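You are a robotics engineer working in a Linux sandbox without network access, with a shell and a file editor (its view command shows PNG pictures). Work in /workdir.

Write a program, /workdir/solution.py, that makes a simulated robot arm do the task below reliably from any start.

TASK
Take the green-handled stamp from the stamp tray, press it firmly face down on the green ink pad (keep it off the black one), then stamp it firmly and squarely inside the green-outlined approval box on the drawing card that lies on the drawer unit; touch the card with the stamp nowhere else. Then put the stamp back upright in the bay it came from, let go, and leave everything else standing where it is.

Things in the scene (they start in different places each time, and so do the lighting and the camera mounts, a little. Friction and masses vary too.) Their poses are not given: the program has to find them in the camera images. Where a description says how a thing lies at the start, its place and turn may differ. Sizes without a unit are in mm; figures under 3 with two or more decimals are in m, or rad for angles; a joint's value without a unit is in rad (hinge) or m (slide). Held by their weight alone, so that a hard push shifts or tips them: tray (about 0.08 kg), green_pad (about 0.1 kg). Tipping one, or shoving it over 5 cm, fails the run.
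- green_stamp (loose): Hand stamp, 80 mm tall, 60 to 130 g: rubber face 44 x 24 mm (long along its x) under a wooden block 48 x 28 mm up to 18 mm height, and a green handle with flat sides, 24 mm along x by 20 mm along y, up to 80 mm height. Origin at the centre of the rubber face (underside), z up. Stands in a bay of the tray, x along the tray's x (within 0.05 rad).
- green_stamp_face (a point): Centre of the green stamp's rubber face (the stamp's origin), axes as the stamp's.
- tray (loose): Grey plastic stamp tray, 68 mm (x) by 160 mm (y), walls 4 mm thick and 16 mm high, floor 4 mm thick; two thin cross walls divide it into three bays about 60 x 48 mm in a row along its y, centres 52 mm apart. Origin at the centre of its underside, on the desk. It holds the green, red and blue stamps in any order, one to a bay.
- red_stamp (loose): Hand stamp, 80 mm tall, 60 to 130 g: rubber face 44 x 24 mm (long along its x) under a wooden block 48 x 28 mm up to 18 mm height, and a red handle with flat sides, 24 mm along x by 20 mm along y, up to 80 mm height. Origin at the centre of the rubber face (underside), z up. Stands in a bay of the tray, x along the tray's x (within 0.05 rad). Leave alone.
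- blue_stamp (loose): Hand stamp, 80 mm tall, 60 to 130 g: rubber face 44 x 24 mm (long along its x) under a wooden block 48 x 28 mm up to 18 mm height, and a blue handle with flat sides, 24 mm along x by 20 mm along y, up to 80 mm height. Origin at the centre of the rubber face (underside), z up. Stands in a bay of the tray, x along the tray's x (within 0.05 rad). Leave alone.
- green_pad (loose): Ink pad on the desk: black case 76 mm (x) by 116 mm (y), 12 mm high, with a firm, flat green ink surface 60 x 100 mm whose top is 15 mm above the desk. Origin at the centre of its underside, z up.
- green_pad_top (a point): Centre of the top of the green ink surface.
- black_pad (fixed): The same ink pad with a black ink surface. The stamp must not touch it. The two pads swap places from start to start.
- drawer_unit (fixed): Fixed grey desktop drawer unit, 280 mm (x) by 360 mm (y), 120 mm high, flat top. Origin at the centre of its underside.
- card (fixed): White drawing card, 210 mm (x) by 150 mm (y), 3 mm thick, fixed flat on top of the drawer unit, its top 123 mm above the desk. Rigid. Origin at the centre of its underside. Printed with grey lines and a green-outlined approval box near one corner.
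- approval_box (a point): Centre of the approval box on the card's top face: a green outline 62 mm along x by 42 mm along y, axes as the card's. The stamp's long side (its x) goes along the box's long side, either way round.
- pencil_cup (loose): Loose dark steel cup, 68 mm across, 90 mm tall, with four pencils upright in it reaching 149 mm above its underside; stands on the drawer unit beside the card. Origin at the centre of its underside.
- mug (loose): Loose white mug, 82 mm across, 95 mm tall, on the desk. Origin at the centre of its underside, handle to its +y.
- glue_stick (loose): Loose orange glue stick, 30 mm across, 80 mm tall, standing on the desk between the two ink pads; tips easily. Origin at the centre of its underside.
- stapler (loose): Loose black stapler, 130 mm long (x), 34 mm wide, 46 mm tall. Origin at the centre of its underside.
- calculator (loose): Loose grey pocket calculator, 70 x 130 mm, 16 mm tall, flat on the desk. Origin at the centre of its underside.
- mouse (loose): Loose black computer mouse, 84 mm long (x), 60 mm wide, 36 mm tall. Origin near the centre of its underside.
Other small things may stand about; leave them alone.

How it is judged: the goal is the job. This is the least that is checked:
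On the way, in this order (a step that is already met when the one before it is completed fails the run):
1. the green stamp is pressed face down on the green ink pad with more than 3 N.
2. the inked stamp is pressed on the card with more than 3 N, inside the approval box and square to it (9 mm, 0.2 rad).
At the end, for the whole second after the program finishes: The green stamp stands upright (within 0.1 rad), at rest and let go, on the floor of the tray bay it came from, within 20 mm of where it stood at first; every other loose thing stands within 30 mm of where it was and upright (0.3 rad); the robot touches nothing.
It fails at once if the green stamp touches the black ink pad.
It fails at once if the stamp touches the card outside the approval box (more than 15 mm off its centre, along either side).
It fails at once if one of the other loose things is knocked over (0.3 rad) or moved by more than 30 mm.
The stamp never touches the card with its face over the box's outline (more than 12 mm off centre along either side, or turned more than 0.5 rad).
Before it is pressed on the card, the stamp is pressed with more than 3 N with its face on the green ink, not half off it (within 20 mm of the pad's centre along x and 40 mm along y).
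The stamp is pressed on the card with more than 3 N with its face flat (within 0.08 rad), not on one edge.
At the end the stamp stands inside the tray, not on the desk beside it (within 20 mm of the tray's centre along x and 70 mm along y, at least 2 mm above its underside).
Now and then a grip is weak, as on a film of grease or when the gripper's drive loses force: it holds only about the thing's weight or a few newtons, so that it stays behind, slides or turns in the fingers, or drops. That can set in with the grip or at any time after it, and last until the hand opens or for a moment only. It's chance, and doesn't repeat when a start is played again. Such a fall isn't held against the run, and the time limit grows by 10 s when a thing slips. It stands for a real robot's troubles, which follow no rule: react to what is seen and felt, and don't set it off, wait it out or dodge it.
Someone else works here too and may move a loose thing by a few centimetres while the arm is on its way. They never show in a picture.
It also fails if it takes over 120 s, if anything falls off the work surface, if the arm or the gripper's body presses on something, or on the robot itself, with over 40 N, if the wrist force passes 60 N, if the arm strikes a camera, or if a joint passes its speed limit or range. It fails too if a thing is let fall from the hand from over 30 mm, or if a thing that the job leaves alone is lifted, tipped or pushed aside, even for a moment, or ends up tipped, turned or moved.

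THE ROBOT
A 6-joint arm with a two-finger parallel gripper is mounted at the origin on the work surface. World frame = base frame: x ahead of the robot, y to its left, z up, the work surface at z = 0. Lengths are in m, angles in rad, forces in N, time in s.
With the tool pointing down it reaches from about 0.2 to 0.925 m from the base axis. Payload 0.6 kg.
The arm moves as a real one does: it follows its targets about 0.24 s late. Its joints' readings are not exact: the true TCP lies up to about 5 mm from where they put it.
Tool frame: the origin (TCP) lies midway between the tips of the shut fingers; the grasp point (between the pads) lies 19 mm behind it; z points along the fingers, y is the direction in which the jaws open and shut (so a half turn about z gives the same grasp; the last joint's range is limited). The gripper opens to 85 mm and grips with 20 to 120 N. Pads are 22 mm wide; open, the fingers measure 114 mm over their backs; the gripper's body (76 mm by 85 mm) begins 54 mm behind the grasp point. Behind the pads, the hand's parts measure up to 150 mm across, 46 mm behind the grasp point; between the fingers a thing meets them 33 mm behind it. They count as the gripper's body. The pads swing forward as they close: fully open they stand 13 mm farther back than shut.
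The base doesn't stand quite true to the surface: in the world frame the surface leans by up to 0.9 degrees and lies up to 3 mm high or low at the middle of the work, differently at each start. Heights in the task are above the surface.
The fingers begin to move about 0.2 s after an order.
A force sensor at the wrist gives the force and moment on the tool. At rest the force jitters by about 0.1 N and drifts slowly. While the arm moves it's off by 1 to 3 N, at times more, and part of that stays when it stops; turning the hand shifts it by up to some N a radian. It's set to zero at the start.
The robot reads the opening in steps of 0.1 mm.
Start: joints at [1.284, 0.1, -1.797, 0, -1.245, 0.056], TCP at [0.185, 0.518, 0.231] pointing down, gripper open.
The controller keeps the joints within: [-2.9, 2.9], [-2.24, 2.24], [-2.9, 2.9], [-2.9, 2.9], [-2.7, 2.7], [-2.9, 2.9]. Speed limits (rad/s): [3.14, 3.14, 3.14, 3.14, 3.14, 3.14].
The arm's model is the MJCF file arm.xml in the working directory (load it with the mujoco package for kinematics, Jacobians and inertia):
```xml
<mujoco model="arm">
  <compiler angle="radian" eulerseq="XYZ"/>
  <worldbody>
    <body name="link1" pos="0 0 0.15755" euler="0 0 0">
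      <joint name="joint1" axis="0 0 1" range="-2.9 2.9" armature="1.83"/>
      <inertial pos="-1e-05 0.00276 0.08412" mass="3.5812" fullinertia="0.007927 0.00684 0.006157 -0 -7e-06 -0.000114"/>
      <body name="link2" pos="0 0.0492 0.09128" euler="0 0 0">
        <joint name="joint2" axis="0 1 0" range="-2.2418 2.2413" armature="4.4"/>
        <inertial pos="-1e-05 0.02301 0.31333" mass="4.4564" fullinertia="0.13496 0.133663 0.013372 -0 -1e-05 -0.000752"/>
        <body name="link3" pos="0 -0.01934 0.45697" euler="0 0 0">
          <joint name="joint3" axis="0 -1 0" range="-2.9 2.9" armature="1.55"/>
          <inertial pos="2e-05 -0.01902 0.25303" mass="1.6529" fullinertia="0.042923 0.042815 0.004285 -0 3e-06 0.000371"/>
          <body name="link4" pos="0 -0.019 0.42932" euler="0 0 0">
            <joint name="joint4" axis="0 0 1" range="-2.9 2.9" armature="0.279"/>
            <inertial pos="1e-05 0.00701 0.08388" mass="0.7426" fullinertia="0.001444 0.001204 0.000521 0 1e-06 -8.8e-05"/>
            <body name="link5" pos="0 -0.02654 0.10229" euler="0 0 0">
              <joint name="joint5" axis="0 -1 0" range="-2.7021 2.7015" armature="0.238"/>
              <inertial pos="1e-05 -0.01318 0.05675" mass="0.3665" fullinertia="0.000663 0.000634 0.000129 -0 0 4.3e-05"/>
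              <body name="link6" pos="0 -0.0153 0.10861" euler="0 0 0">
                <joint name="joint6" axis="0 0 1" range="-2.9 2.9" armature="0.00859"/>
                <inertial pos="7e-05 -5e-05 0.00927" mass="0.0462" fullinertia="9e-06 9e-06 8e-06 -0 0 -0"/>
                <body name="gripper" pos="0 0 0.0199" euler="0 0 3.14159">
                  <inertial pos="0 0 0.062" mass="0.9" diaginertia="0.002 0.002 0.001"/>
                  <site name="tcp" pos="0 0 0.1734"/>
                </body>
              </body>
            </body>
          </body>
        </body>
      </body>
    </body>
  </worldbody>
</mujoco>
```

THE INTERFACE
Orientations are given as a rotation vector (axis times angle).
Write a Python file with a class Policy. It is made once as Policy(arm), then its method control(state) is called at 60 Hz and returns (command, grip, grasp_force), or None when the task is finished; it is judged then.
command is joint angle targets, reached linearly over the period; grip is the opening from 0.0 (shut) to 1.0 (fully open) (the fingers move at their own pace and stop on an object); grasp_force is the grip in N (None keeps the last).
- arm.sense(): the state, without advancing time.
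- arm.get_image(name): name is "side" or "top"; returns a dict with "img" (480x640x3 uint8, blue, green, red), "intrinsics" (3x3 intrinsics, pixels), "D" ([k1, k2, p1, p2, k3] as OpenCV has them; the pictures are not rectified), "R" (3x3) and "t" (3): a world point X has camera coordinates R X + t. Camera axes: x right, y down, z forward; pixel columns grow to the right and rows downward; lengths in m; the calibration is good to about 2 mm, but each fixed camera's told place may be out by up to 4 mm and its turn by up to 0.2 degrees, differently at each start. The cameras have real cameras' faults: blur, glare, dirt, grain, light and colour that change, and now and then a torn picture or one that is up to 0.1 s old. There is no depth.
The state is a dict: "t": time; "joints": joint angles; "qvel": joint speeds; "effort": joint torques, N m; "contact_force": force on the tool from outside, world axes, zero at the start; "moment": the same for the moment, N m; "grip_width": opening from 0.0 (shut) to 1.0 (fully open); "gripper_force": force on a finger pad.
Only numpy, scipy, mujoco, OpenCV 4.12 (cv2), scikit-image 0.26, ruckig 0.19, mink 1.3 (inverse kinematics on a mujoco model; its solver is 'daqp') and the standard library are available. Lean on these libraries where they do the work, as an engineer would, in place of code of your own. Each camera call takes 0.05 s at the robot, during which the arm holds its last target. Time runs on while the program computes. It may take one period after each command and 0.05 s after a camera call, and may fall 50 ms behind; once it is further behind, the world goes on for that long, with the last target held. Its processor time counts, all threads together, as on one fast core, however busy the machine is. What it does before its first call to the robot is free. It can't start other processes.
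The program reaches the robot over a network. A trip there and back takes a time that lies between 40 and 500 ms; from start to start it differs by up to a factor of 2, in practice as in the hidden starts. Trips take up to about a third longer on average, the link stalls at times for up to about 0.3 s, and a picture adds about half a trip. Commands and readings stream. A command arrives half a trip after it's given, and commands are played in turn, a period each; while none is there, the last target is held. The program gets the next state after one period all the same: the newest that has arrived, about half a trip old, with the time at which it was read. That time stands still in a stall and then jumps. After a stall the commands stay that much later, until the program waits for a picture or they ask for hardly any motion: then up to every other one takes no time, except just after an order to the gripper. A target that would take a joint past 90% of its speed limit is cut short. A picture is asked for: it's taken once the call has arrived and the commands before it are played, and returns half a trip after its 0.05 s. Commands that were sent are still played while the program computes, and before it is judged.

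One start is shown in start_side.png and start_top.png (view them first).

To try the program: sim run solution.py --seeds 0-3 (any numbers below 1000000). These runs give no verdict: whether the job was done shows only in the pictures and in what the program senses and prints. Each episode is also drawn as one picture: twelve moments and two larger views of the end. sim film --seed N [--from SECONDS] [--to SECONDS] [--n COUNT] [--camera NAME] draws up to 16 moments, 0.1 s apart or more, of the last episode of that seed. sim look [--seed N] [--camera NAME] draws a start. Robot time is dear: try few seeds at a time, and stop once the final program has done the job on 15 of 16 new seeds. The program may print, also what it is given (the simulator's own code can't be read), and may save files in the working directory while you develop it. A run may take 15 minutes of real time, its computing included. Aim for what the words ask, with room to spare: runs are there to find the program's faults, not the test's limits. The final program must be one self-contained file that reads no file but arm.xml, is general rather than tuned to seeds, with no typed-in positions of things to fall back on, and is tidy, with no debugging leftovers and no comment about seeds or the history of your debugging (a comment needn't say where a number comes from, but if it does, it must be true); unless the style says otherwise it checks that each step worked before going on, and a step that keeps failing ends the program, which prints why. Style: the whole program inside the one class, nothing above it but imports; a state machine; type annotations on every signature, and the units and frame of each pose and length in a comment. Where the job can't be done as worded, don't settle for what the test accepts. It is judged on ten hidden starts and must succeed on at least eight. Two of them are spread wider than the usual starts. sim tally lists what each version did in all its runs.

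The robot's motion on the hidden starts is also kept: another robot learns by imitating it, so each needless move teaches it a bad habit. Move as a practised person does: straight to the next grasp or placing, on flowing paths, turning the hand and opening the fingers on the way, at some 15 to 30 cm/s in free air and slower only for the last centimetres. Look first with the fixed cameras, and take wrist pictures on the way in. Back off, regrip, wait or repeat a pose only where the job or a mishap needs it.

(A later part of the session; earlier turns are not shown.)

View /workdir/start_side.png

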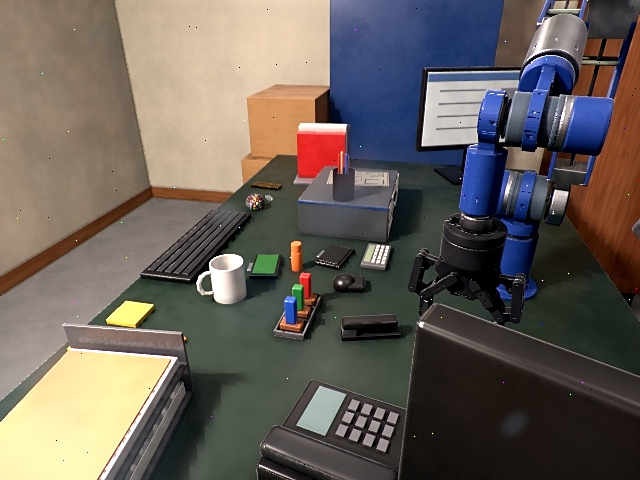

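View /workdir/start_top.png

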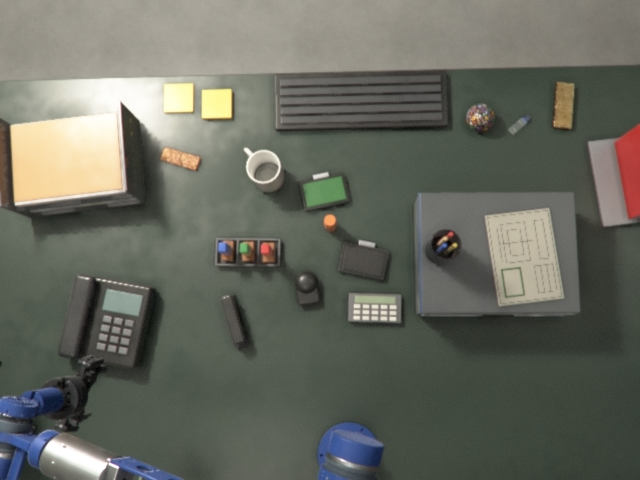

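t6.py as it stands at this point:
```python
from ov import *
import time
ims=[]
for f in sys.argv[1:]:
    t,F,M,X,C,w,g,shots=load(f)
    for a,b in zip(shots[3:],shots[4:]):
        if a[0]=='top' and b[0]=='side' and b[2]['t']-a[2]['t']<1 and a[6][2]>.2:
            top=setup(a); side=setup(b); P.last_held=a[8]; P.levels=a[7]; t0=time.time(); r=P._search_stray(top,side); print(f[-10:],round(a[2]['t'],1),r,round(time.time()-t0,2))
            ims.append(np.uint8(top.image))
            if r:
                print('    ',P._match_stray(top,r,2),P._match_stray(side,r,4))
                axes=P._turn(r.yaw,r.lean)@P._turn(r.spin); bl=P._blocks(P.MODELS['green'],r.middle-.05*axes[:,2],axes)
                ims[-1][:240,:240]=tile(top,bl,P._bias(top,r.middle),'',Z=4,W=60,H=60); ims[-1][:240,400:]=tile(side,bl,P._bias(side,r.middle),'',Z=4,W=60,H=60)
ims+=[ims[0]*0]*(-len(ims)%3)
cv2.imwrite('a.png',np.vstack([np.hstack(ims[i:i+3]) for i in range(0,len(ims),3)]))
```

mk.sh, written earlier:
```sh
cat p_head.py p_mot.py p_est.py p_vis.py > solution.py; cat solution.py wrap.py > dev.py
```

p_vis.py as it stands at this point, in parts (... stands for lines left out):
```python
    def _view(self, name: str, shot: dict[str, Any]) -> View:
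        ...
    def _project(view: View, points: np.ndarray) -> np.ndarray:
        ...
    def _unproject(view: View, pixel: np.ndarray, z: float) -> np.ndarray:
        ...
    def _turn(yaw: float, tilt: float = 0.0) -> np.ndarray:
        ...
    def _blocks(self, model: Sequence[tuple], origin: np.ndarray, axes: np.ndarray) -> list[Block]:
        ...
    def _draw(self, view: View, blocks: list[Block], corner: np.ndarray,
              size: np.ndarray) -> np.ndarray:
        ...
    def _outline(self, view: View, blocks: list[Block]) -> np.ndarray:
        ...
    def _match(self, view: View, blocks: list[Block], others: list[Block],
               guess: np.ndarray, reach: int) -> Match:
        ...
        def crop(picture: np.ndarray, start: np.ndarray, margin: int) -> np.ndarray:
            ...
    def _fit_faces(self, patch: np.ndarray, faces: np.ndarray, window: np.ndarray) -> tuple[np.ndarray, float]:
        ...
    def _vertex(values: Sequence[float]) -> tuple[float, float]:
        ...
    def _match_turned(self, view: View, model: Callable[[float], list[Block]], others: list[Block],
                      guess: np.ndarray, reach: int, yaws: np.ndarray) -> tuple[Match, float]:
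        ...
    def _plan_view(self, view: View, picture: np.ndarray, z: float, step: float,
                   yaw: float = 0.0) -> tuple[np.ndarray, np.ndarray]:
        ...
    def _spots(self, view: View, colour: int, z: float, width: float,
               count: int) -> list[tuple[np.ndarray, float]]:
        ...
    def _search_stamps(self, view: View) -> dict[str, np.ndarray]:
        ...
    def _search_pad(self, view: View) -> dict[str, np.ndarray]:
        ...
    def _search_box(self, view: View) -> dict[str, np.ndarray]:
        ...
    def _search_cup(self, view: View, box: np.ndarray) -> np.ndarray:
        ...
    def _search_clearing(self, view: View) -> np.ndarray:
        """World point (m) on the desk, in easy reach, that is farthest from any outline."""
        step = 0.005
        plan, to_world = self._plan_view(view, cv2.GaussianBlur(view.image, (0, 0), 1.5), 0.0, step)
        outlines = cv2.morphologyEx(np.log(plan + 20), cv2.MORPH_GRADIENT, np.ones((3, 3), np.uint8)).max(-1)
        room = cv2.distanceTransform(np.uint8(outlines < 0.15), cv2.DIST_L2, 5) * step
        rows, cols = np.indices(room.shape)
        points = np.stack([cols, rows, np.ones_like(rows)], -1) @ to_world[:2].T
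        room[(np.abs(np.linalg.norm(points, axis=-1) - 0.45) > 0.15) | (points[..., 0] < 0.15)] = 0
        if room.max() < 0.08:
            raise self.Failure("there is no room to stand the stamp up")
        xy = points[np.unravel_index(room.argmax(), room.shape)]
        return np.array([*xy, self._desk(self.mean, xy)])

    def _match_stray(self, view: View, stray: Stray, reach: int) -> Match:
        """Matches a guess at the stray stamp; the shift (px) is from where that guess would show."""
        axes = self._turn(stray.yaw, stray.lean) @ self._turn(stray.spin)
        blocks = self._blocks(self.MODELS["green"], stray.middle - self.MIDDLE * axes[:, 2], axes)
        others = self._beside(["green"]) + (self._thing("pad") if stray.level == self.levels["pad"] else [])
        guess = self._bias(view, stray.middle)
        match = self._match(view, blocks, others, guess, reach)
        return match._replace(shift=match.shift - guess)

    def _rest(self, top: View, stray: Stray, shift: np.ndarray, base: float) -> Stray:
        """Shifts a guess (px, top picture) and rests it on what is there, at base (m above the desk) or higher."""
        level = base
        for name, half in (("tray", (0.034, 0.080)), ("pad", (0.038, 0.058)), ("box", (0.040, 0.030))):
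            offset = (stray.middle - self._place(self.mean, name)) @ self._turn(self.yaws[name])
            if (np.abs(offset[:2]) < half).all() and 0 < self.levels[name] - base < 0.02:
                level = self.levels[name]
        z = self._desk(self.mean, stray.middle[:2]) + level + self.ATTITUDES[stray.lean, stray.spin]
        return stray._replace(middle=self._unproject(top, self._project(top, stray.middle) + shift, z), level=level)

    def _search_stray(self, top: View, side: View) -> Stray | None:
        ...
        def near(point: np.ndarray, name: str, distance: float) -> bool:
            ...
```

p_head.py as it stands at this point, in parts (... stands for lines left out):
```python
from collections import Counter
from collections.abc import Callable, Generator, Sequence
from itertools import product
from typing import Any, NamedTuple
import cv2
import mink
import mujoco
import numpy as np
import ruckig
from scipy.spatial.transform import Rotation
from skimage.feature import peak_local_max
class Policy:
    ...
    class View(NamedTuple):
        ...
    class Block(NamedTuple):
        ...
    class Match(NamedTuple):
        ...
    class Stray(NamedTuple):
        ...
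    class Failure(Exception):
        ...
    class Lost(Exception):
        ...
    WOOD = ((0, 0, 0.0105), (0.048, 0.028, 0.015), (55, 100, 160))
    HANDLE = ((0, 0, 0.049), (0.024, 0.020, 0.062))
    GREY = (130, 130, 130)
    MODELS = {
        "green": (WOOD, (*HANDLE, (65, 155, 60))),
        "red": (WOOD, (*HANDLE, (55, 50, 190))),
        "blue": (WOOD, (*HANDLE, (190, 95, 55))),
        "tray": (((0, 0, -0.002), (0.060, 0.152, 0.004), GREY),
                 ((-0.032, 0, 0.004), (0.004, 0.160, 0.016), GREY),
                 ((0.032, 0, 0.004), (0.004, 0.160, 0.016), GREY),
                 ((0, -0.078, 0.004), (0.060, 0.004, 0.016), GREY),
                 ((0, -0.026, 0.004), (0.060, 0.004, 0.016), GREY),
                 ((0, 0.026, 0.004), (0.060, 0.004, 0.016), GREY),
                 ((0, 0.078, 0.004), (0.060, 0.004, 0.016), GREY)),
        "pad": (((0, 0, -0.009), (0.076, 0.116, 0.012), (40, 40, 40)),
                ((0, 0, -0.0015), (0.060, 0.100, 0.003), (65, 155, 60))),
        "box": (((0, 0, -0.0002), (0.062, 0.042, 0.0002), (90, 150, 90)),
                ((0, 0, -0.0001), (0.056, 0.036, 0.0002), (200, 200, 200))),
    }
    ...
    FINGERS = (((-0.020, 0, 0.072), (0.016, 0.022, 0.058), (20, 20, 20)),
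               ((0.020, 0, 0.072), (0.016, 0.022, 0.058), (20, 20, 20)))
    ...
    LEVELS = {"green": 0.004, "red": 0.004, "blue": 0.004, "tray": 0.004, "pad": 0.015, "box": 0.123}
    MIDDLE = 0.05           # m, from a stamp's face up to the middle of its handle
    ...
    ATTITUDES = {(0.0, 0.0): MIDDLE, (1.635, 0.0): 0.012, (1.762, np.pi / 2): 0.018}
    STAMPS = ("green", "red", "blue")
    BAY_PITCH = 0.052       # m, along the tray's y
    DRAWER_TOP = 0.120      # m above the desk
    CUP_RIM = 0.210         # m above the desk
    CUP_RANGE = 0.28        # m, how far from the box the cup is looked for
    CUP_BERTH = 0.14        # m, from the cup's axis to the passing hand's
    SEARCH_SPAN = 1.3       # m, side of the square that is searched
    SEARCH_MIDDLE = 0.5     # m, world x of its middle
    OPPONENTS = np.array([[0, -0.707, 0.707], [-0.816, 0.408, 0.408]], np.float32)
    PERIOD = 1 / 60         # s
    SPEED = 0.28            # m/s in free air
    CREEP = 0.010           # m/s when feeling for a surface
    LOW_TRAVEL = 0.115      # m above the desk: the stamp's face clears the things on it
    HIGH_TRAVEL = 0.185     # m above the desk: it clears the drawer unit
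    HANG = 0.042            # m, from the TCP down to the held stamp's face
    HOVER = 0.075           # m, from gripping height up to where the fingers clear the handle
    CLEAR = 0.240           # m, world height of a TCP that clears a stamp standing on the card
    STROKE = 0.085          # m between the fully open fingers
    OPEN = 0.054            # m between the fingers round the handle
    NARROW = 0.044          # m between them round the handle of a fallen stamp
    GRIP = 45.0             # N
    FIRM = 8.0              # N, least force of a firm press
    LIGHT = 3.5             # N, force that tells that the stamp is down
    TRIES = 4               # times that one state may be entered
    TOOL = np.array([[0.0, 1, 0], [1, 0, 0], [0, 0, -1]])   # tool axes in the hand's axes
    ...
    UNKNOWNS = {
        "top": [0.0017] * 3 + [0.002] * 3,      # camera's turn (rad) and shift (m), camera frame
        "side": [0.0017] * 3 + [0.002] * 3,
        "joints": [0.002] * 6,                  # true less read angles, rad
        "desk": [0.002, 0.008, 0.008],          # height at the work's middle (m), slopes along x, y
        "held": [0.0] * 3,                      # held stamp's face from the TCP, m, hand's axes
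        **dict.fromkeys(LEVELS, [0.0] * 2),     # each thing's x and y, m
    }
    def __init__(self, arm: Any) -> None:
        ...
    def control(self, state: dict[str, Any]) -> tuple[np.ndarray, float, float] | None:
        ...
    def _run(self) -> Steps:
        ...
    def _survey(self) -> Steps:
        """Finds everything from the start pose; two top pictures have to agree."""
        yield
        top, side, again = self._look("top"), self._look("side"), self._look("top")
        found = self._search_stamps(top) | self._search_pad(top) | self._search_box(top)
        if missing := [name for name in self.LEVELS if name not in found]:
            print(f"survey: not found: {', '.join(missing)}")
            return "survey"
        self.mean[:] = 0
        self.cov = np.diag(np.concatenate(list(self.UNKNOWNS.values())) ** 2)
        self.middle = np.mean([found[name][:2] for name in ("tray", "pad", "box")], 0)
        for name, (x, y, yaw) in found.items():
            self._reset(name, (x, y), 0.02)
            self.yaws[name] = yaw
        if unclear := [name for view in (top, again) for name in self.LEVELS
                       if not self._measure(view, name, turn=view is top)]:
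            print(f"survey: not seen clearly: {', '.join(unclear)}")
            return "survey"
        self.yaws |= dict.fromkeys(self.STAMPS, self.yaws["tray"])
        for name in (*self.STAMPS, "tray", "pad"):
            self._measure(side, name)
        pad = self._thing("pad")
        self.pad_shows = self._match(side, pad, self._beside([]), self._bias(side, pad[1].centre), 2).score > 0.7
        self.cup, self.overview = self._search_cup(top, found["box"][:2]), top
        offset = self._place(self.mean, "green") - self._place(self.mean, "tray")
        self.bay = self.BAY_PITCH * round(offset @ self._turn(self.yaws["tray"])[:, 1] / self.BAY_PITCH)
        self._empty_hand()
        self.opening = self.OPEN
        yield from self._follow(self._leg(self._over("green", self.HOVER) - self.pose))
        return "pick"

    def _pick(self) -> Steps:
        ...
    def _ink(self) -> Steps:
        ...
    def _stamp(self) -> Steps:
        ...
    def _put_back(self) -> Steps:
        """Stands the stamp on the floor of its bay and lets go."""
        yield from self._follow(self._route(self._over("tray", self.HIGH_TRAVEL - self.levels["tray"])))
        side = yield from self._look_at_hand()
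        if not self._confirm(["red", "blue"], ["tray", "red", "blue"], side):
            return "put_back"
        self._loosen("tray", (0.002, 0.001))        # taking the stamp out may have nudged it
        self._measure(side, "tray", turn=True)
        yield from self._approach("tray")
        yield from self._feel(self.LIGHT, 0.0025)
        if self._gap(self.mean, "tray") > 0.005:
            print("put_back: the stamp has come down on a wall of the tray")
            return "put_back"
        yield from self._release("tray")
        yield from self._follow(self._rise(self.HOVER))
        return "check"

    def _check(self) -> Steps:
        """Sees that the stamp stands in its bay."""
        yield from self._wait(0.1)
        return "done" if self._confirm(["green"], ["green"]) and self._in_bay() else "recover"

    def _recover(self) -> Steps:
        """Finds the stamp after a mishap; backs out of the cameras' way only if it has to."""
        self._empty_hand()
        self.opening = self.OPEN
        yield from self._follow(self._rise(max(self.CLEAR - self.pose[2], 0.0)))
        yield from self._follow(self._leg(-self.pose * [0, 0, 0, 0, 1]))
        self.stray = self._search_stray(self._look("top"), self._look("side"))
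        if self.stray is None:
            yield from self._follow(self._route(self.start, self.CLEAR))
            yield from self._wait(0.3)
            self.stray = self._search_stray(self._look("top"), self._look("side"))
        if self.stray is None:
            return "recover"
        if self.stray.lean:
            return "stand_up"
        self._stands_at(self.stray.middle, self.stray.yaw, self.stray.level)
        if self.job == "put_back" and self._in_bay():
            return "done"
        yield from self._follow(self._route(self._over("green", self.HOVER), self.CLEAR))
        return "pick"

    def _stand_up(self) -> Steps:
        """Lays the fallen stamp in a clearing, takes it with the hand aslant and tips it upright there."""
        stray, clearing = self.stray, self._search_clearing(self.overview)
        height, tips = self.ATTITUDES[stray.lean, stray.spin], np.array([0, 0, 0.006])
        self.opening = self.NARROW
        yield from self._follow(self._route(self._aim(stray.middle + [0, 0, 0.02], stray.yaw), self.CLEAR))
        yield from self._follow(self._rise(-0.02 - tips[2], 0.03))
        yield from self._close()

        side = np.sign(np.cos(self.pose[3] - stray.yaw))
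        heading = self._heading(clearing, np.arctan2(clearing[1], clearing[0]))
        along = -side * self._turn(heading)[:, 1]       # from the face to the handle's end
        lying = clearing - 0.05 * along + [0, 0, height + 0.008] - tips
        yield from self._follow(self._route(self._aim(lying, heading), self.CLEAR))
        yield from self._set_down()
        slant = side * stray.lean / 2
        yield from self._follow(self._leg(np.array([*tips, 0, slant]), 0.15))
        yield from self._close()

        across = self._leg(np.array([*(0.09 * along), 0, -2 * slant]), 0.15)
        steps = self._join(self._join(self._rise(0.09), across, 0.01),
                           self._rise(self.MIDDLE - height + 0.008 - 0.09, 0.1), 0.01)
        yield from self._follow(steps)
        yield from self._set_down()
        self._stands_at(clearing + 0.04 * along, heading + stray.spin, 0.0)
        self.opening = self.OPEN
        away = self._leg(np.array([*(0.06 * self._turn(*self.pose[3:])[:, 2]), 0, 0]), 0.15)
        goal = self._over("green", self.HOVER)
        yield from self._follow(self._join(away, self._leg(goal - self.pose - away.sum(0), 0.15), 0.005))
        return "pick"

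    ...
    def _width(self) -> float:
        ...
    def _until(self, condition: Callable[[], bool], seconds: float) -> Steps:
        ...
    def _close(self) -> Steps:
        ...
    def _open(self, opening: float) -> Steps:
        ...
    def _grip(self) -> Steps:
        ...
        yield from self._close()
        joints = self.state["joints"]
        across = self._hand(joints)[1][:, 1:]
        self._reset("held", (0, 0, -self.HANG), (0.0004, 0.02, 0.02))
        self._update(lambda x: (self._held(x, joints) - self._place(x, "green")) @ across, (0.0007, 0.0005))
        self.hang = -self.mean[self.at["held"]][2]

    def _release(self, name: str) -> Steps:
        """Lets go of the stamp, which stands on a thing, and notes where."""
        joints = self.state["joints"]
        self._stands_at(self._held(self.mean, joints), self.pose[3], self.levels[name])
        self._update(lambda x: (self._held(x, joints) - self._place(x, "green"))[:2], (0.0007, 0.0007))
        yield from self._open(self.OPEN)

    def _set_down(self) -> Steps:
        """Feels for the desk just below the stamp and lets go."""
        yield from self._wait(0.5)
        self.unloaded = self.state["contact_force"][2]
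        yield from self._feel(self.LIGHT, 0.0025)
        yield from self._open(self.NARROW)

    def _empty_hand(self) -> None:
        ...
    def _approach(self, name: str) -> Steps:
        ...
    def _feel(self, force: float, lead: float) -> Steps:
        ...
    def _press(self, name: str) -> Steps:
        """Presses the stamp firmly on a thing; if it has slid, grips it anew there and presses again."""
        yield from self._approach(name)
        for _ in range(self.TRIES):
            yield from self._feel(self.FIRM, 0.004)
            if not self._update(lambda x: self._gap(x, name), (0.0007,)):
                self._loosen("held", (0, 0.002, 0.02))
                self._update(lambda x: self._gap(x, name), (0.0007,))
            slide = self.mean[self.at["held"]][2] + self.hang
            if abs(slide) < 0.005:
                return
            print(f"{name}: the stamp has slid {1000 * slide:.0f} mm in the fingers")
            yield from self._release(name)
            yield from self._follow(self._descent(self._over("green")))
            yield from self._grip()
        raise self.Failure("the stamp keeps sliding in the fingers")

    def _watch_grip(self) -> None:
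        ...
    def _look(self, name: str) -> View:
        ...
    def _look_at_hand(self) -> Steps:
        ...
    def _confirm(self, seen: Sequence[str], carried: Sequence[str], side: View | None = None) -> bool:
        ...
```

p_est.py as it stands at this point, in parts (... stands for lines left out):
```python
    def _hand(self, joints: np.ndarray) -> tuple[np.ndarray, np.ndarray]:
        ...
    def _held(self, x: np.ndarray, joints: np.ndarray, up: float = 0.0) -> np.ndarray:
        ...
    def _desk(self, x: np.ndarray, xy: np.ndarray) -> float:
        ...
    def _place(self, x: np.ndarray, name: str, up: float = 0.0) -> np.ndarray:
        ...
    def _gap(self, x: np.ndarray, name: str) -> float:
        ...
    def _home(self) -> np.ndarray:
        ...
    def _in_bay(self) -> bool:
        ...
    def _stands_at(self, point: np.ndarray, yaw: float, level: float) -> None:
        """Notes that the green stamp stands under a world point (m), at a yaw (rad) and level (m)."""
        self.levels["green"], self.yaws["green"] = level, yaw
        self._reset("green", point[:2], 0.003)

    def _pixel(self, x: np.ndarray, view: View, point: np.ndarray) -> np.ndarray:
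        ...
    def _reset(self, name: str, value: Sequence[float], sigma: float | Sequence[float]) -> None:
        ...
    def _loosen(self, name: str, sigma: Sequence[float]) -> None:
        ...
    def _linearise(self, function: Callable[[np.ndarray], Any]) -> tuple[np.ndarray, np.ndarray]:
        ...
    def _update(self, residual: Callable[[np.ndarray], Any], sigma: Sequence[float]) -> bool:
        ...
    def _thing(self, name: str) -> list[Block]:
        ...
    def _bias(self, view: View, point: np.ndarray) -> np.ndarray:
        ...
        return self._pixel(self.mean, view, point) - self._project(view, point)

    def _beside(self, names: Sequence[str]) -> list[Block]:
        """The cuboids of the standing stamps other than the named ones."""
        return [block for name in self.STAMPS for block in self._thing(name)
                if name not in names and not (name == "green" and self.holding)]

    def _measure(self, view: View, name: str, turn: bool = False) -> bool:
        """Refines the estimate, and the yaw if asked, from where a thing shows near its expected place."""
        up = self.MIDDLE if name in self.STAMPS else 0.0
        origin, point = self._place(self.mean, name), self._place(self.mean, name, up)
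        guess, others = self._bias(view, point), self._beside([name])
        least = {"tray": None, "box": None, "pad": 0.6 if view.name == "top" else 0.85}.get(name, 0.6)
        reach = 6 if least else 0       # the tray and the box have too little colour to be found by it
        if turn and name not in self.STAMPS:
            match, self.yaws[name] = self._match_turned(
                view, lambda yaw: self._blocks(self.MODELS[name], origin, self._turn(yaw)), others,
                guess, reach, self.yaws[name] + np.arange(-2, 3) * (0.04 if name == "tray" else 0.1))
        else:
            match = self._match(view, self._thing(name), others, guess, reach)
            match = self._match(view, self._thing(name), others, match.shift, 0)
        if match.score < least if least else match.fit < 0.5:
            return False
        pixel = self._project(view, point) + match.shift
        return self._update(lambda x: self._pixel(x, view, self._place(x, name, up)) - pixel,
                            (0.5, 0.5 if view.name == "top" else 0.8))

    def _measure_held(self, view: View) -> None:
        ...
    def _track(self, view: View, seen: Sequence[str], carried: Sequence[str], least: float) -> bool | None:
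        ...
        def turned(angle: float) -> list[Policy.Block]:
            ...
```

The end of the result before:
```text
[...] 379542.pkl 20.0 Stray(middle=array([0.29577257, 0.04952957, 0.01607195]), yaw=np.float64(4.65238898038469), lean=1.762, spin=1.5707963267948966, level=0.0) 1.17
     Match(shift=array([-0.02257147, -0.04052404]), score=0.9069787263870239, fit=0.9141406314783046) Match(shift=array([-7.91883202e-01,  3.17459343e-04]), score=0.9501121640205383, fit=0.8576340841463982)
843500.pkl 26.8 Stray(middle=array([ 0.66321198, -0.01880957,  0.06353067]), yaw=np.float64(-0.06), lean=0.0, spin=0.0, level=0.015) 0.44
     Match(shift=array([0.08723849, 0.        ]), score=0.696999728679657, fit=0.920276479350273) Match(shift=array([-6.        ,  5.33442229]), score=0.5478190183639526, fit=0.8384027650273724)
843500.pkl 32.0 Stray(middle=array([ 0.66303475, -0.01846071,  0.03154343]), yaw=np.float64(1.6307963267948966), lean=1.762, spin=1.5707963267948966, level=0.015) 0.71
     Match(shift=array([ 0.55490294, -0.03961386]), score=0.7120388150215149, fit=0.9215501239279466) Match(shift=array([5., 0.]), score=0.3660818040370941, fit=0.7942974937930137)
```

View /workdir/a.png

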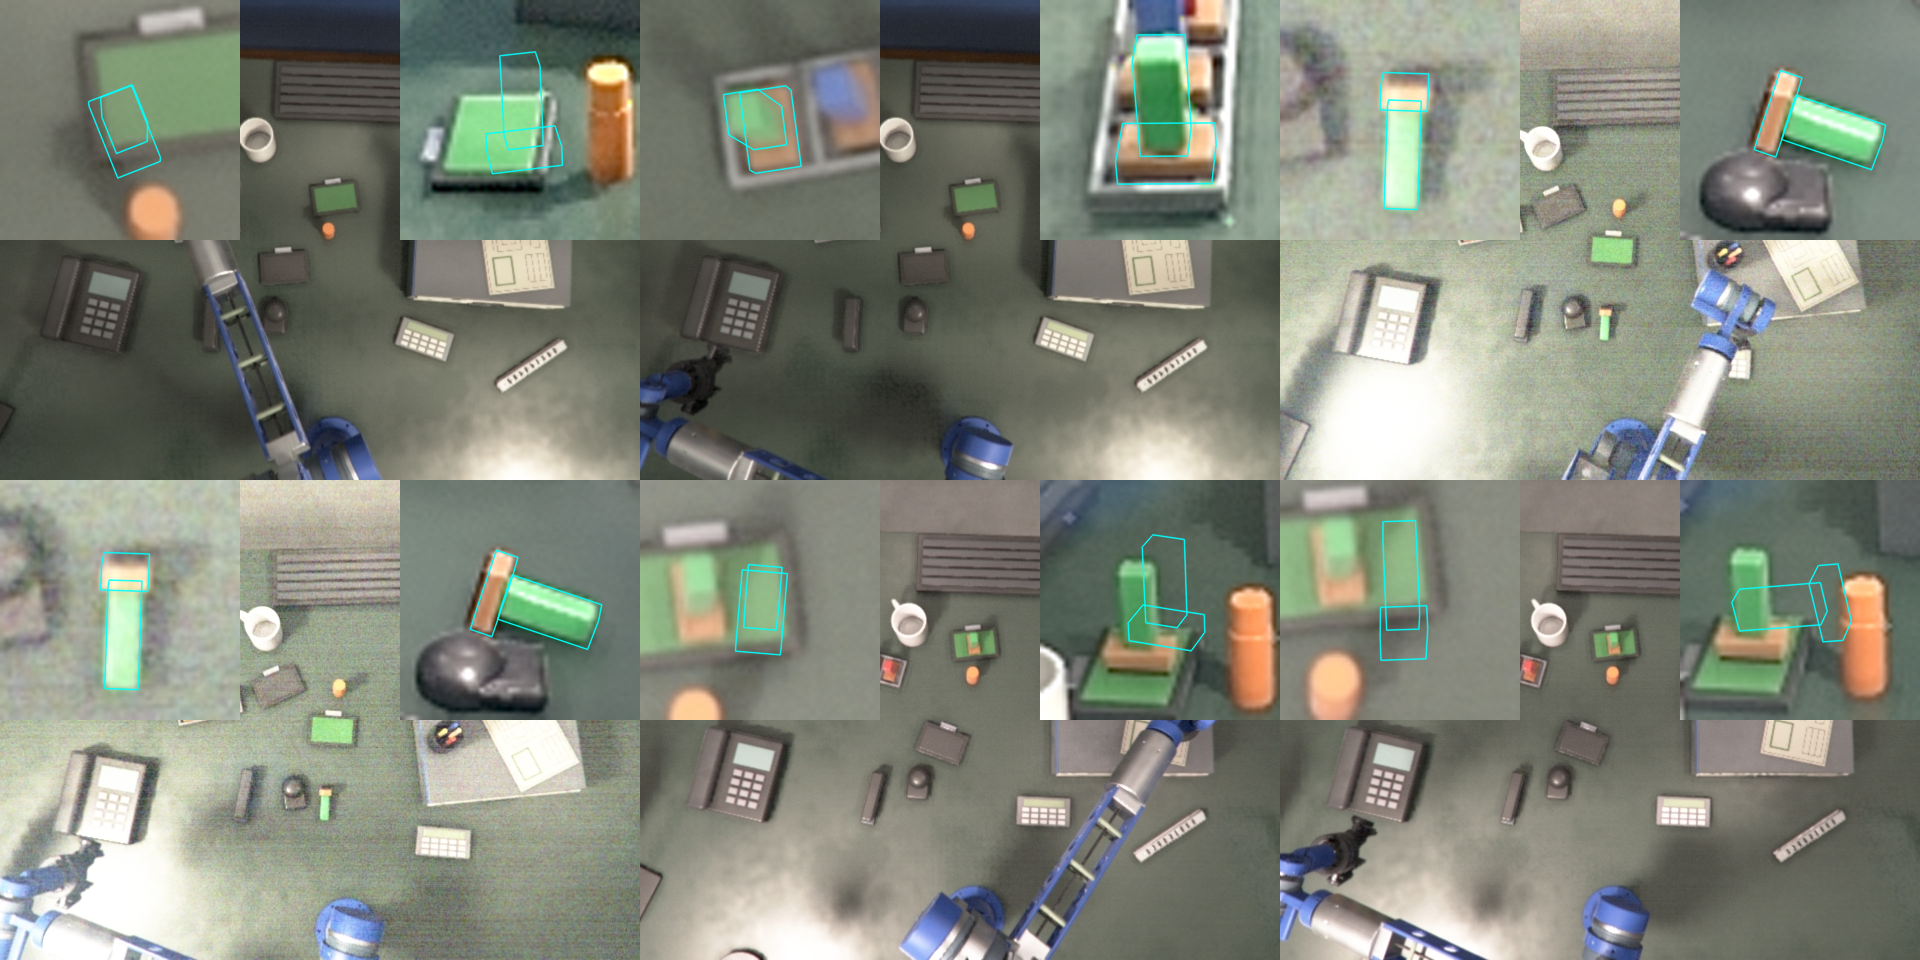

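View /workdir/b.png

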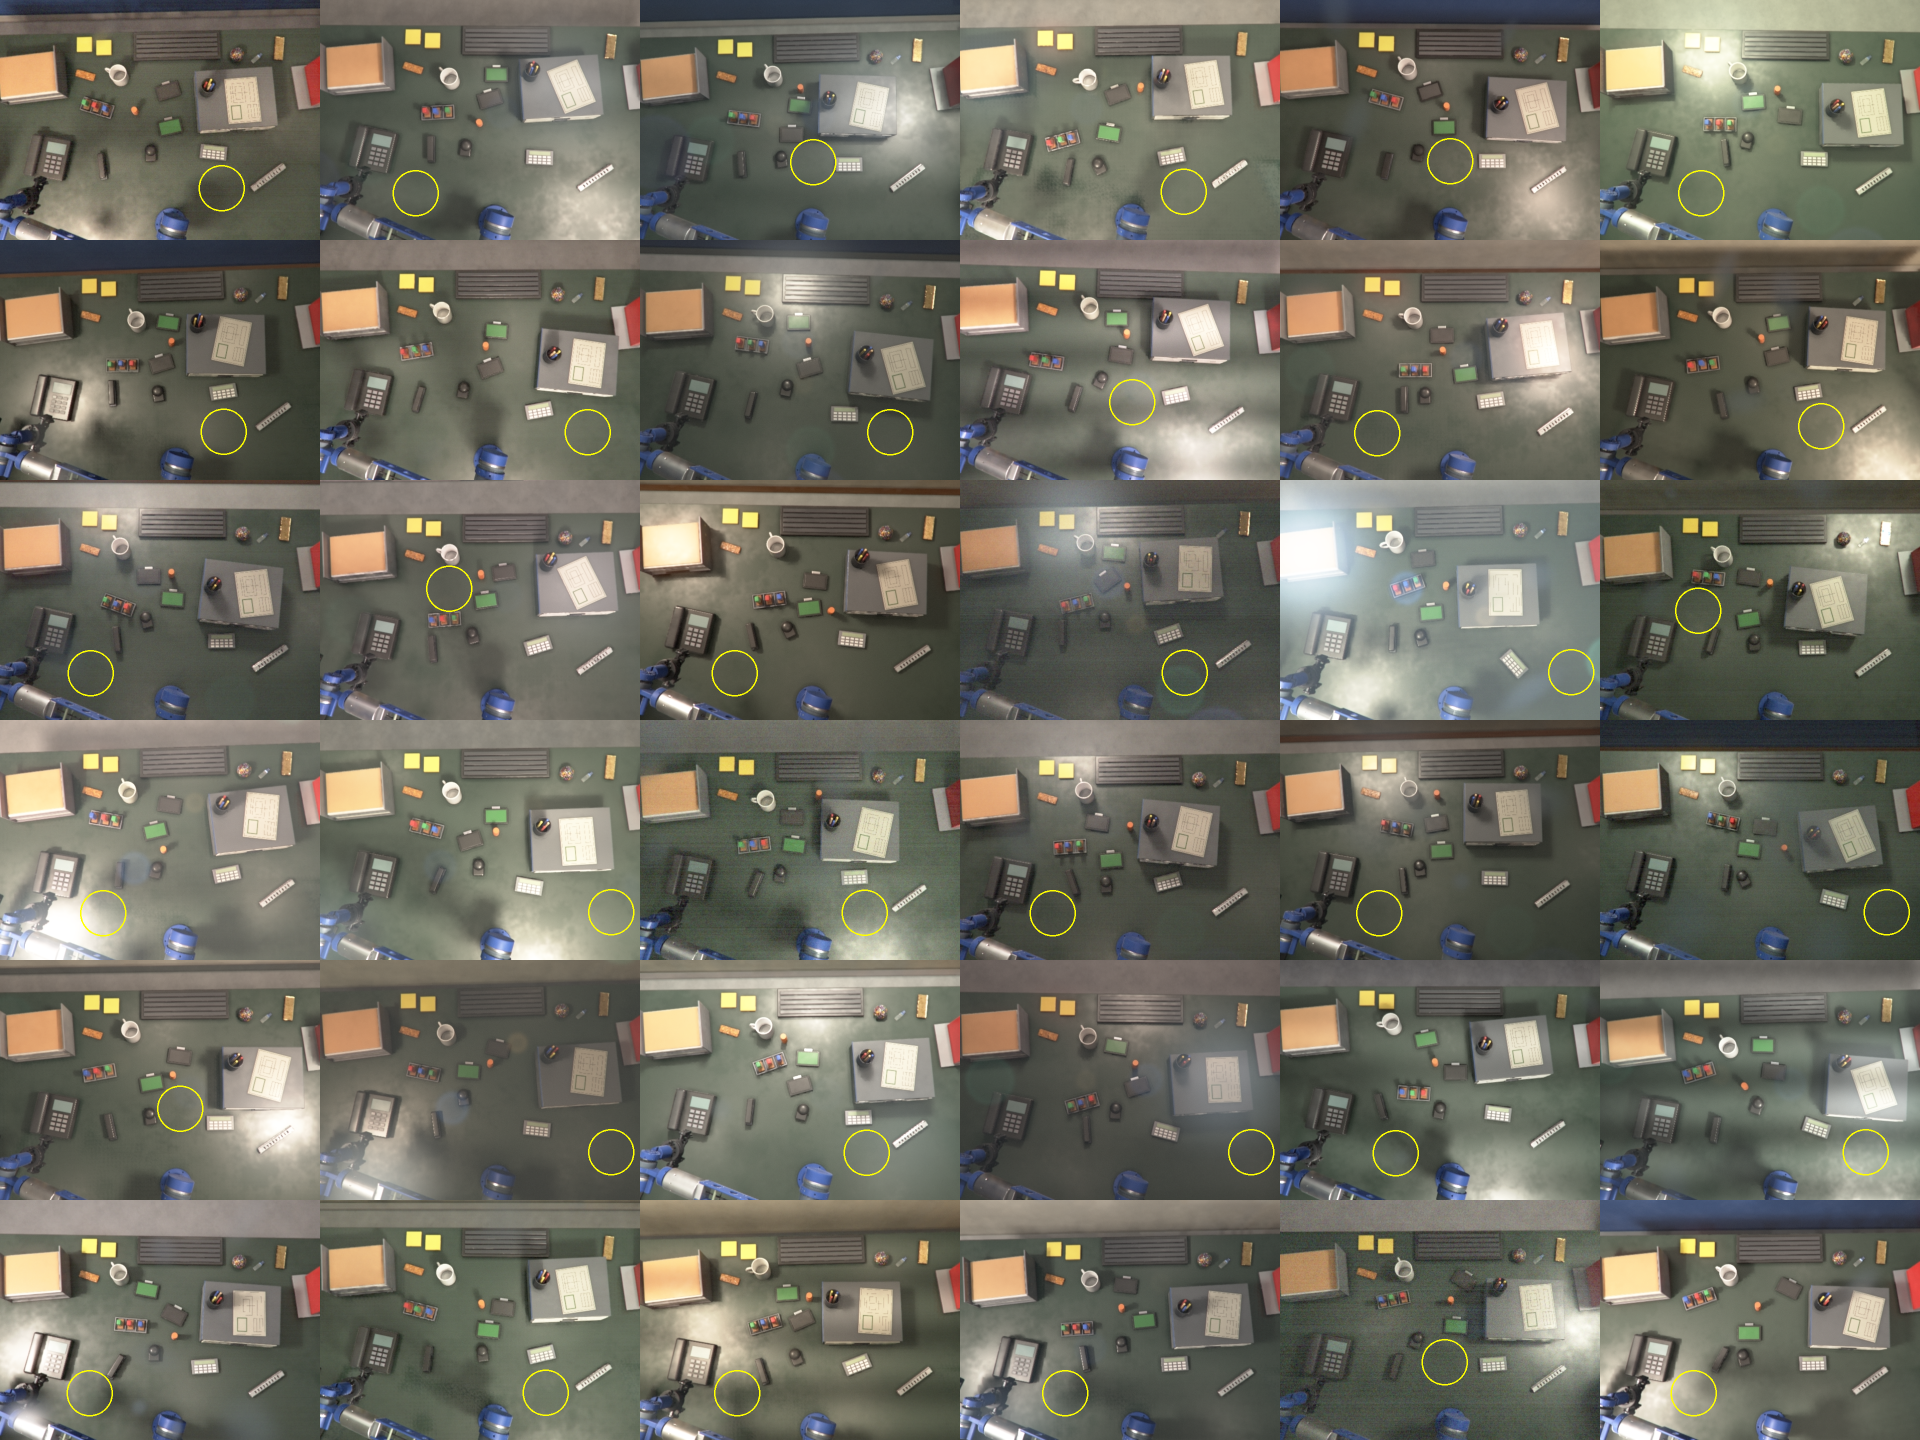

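```bash
cd /workdir; cat > ed.py <<'E'
def rep(f,a,b):
    s=open(f).read(); assert s.count(a)==1,(f,a,s.count(a)); open(f,'w').write(s.replace(a,b))
def cut(f,a,b,new):
    s=open(f).read(); i=s.index(a); j=s.index(b,i) if b else len(s); open(f,'w').write(s[:i]+new+s[j:])
E
python - <<'E'
from ed import *
rep('p_vis.py','''        xy = points[np.unravel_index(room.argmax(), room.shape)]
''','''        merit = room.clip(0, 0.125) - 0.02 * np.linalg.norm(points - self.middle, axis=-1)
        xy = points[np.unravel_index(merit.argmax(), merit.shape)]
''')
rep('p_vis.py','in easy reach, that is farthest from any outline','in easy reach, that is well away from any outline')
cut('p_vis.py','    def _rest(',None,'''    def _lies_on(self, point: np.ndarray, name: str, margin: float = 0.0) -> bool:
        """Whether a world point (m) is over a thing or within margin (m) of it."""
        offset = (point - self._place(self.mean, name)) @ self._turn(self.yaws[name])
        return bool((np.abs(offset[:2]) < np.add(self.FOOTPRINTS[name], margin)).all())

    def _rest(self, top: View, stray: Stray, shift: np.ndarray, base: float) -> Stray:
        """Shifts a guess (px, top picture) and rests it on base (m above the desk) or the thing on that."""
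        pixel, level = self._project(top, stray.middle) + shift, base
        z = self._desk(self.mean, stray.middle[:2]) + self.ATTITUDES[stray.lean, stray.spin]
        for name in self.FOOTPRINTS:
            if 0 < self.levels[name] - base < 0.02 and self._lies_on(self._unproject(top, pixel, z + base), name):
                level = self.levels[name]
        return stray._replace(middle=self._unproject(top, pixel, z + level), level=level)

    def _guess_strays(self, top: View) -> list[Stray]:
        """Ways the stamp could rest at each green spot, or, on the green pad, at a spot of its wood."""
        spots = [(point, self.MIDDLE) for point, _ in self._spots(top, 1, 0.03, 0.022, 12)
                 if not self._lies_on(point, "pad", 0.008) and np.linalg.norm(point - self.last_held) < 0.5][:4]
        plan, to_world = self._plan_view(top, cv2.blur(top.chroma[..., 0], (3, 3)), 0.03, 0.004)
        warm = [to_world @ [col, row, 1] for row, col in peak_local_max(plan, 3, threshold_abs=5.0)]
        spots += [(point, 0.01) for point in warm if self._lies_on(point, "pad", -0.005)][:1]
        guesses = []
        for (point, up), (lean, spin) in product(spots, self.ATTITUDES):
            for yaw in np.arange(12 if lean else 6) * np.pi / 6:
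                middle = point + (self.MIDDLE - up) * self._turn(yaw, lean)[:, 2]
                guesses.append(self._rest(top, self.Stray(middle, yaw, lean, spin, 0.0), np.zeros(2), 0.0))
        return guesses

    def _search_stray(self, top: View, side: View) -> Stray | None:
        """The green stamp wherever it stands or lies: its place from the top, its level from the side."""
        def best(view: View, guesses: list[Policy.Stray], reach: int) -> tuple[Policy.Match, Policy.Stray]:
            return max(((self._match_stray(view, guess, reach), guess) for guess in guesses),
                       key=lambda pair: pair[0].score + 0.5 * pair[0].fit)

        if not (guesses := self._guess_strays(top)):
            return None
        match, stray = best(top, guesses, 9)
        stray, base = self._rest(top, stray, match.shift, 0.0), 0.0
        if np.linalg.norm(stray.middle - self._place(self.mean, "box")) < 0.35:
            match, stray = best(side, [stray, self._rest(top, stray, np.zeros(2), self.DRAWER_TOP)], 5)
            base = self.DRAWER_TOP if stray.level >= self.DRAWER_TOP else 0.0
            if match.score < 0.35:
                return None
        match, stray = best(top, [stray._replace(yaw=stray.yaw + 0.06 * step, lean=lean, spin=spin)
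                                  for lean, spin in self.ATTITUDES if bool(lean) == bool(stray.lean)
                                  for step in range(-6, 7)], 4)
        return self._rest(top, stray, match.shift, base) if match.score > 0.7 else None
''')
rep('p_head.py','''    MIDDLE =''','''    # Half sizes (m, own x and y) of the things that a stray stamp may rest on.
    FOOTPRINTS = {"tray": (0.034, 0.080), "pad": (0.038, 0.058), "box": (0.040, 0.030)}
    MIDDLE =''')
rep('p_head.py','''        pad = self._thing("pad")
        self.pad_shows = self._match(side, pad, self._beside([]), self._bias(side, pad[1].centre), 2).score > 0.7
''','''        self.pad_shows = self._shows(side, "pad")
''')
rep('p_est.py','''    def _measure(self''','''    def _shows(self, view: View, name: str) -> bool:
        """Whether a thing shows clearly just where it is believed to stand."""
        blocks = self._thing(name)
        guess = self._bias(view, blocks[-1].centre)
        match = self._match(view, blocks, self._beside([name]), guess, 4)
        return bool(match.score > 0.7 and np.hypot(*(match.shift - guess)) < 3)

    def _measure(self''')
rep('p_est.py','''        return [block for name in self.STAMPS for block in self._thing(name)
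                if name not in names and not (name == "green" and self.holding)]
''','''        around = [name for name in self.STAMPS if not (name == "green" and self.holding)]
        if "green" in names and self.levels["green"] == self.levels["pad"]:
            around.append("pad")
        return [block for name in around if name not in names for block in self._thing(name)]
''')
rep('p_est.py','"""The cuboids of the standing stamps other than the named ones."""','"""The cuboids that show next to the named things: other standing stamps, or the pad under one."""')
rep('p_vis.py','''        others = self._beside(["green"]) + (self._thing("pad") if stray.level == self.levels["pad"] else [])
''','''        others = self._thing("red") + self._thing("blue") + self._thing("pad")
''')
cut('p_head.py','    def _recover(','    def _stand_up','''    def _recover(self) -> Steps:
        """Finds the stamp after a mishap: where it last stood, elsewhere, or with the arm out of the way."""
        self._empty_hand()
        self.opening = self.OPEN
        level = self._over("green", self.HOVER)[2]
        yield from self._follow(self._leg(np.array([0, 0, max(level - self.pose[2], 0), 0, -self.pose[4]])))
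        side = self._look("side")
        if not self._shows(side, "green"):
            level = self.CLEAR
            self.stray = self._search_stray(self._look("top"), side)
            if self.stray is None:
                yield from self._follow(self._route(self.start, level))
                yield from self._wait(0.3)
                self.stray = self._search_stray(self._look("top"), self._look("side"))
            if self.stray is None:
                print("recover: the stamp is not to be seen")
                return "recover"
            if self.stray.lean:
                return "stand_up"
            self._stands_at(self.stray.middle, self.stray.yaw, self.stray.level)
        if self.job == "put_back" and self._in_bay():
            return "done"
        yield from self._follow(self._route(self._over("green", self.HOVER), level))
        return "pick"

''')
cut('p_head.py','    def _release(','    def _set_down','''    def _note_down(self, name: str) -> None:
        """Notes where the held stamp stands on a thing."""
        joints = self.state["joints"]
        self._stands_at(self._held(self.mean, joints), self.pose[3], self.levels[name])
        self._update(lambda x: (self._held(x, joints) - self._place(x, "green"))[:2], (0.0007, 0.0007))

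''')
rep('p_head.py','''        yield from self._release("tray")
''','''        self._note_down("tray")
        yield from self._open(self.OPEN)
''')
rep('p_head.py','''            yield from self._release(name)
''','''            yield from self._open(self.OPEN)
''')
rep('p_head.py','''            slide = self.mean''','''            self._note_down(name)
            slide = self.mean''')
rep('p_est.py','self._reset("green", point[:2], 0.003)','self._reset("green", point[:2], 0.005)')
E
sh mk.sh; OMP_NUM_THREADS=1 python t6.py data/run_1799214818720910007.pkl data/run_1799214855022379542.pkl data/run_1799214877836843500.pkl
```

View /workdir/a.png

```text
Traceback (most recent call last):
  File "/workdir/t6.py", line 8, in <module>
    top=setup(a); side=setup(b); P.last_held=a[8]; P.levels=a[7]; t0=time.time(); r=P._search_stray(top,side); print(f[-10:],round(a[2]['t'],1),r,round(time.time()-t0,2))
                                                                                    ~~~~~~~~~~~~~~~^^^^^^^^^^
  File "<string>", line 1032, in _search_stray
NameError: name 'View' is not defined. Did you mean: 'self.View'?
```

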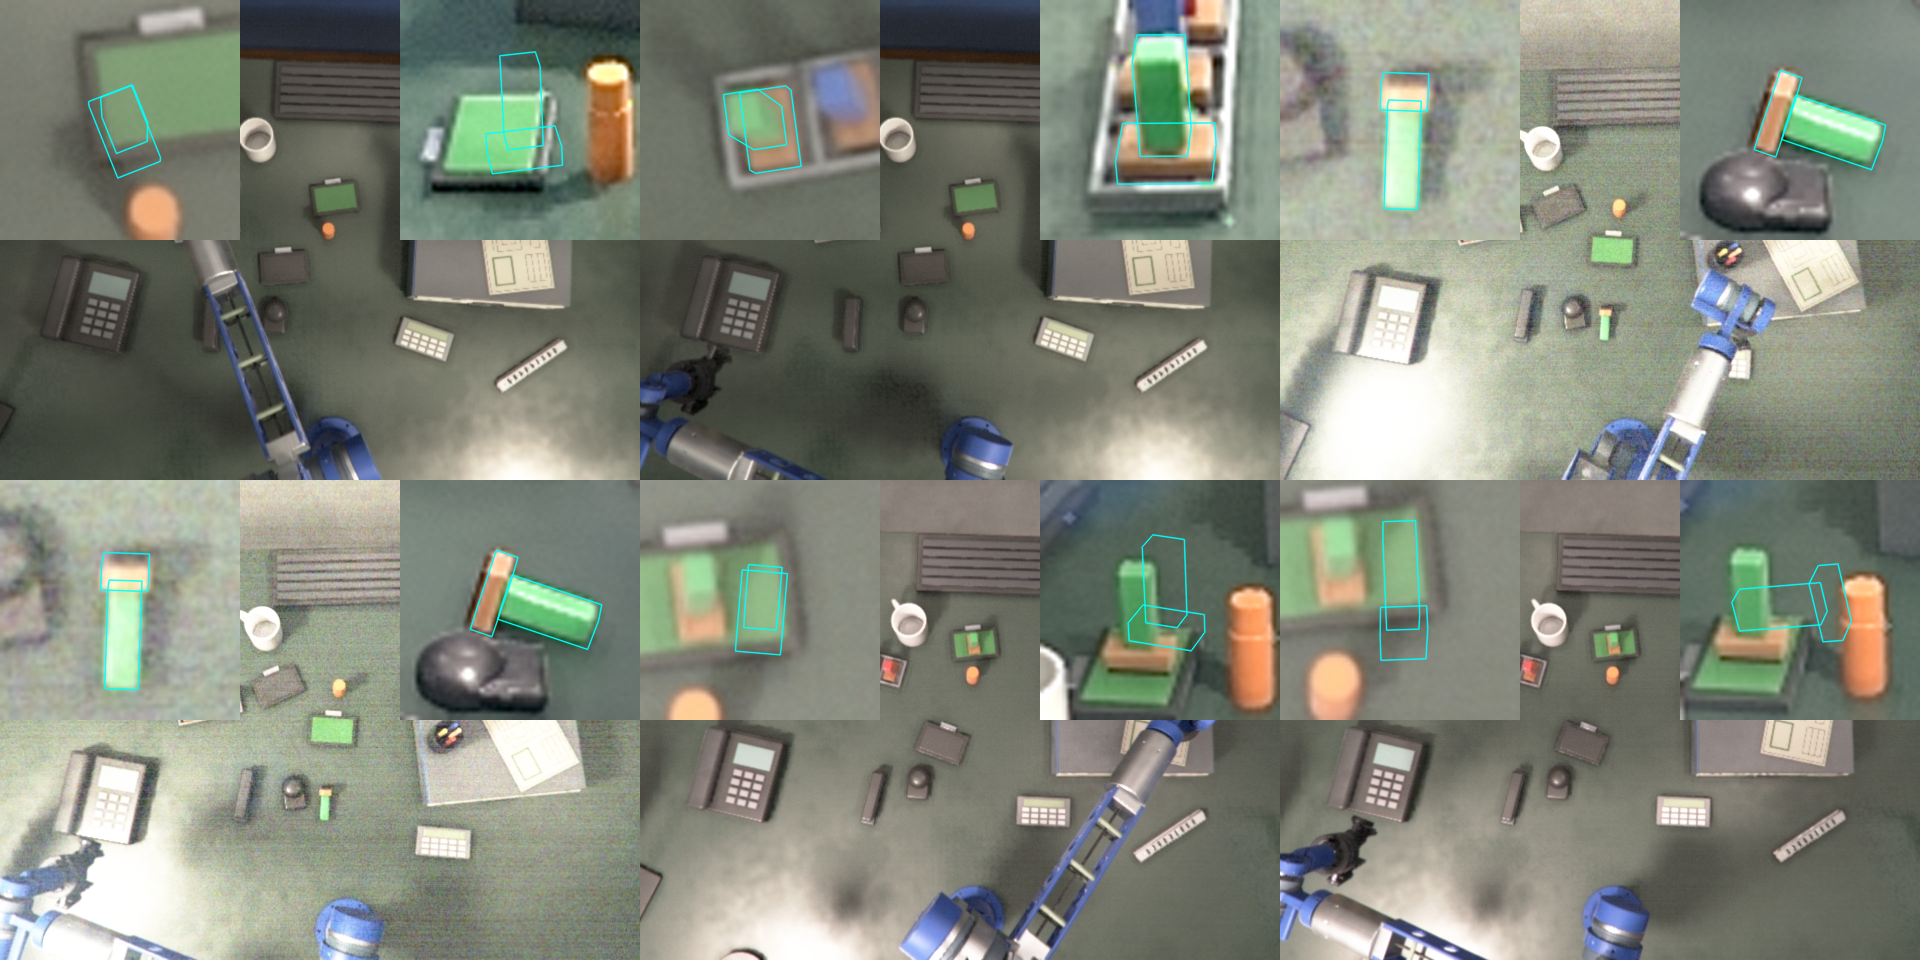

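```bash
cd /workdir; python - <<'E'
from ed import *
rep('p_vis.py','def best(view: View, guesses: list[Policy.Stray], reach: int) -> tuple','def best(view: Policy.View, guesses: list[Policy.Stray],\n                 reach: int) -> tuple')
rep('p_head.py','''        level = self._over("green", self.HOVER)[2]
''','''        level = self.LOW_TRAVEL + self.HANG if self.job == "ink" and self._in_bay() else self.CLEAR
''')
E
sh mk.sh; wc solution.py; OMP_NUM_THREADS=1 python t6.py data/run_1799214818720910007.pkl data/run_1799214855022379542.pkl data/run_1799214877836843500.pkl
```

```text
 1049  6899 58561 solution.py
910007.pkl 8.8 Stray(middle=array([0.37849737, 0.52584519, 0.01119351]), yaw=np.float64(3.141592653589793), lean=1.635, spin=0.0, level=0.0) 0.8
     Match(shift=array([-0.03462471, -0.11957576]), score=0.7282978892326355, fit=0.8973052435258876) Match(shift=array([-2.        , -3.21195036]), score=0.17315763235092163, fit=0.62308300538571)
910007.pkl 12.5 Stray(middle=array([0.51932098, 0.3743441 , 0.05349628]), yaw=np.float64(0.24), lean=0.0, spin=0.0, level=0.004) 0.55
     Match(shift=array([ 0.01256307, -0.01797787]), score=0.9445831775665283, fit=0.8679764117715142) Match(shift=array([-0.01771155, -0.07459547]), score=0.8950450420379639, fit=0.8199603268098515)
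379542.pkl 15.1 Stray(middle=array([0.29579362, 0.04994214, 0.0160691 ]), yaw=np.float64(4.65238898038469), lean=1.762, spin=1.5707963267948966, level=0.0) 0.6
     Match(shift=array([0.00594358, 0.03367682]), score=0.9008681178092957, fit=0.9162329670533831) Match(shift=array([-0.7077718 , -0.14023124]), score=0.9285390377044678, fit=0.8372789175755981)
379542.pkl 20.0 Stray(middle=array([0.29577257, 0.04952957, 0.01607195]), yaw=np.float64(4.65238898038469), lean=1.762, spin=1.5707963267948966, level=0.0) 0.6
     Match(shift=array([-0.02257147, -0.04052404]), score=0.9069787263870239, fit=0.9141406314783046) Match(shift=array([-7.91883202e-01,  3.17459343e-04]), score=0.9501121640205383, fit=0.8576340841463982)
843500.pkl 26.8 Stray(middle=array([ 0.67623441, -0.00150318,  0.03163542]), yaw=np.float64(0.9871975511965976), lean=1.762, spin=1.5707963267948966, level=0.015) 0.35
     Match(shift=array([0.02236019, 0.50497751]), score=0.7778352499008179, fit=0.7052941779688159) Match(shift=array([ 1.59545159, -2.        ]), score=0.36188042163848877, fit=0.5634076812018517)
843500.pkl 32.0 Stray(middle=array([ 0.67584082, -0.00129601,  0.0316362 ]), yaw=np.float64(0.9871975511965976), lean=1.762, spin=1.5707963267948966, level=0.015) 0.5
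     Match(shift=array([0.02729725, 0.49059775]), score=0.7715732455253601, fit=0.7047065239377254) Match(shift=array([ 1.50542449, -2.        ]), score=0.36266112327575684, fit=0.5632351656014689)
```

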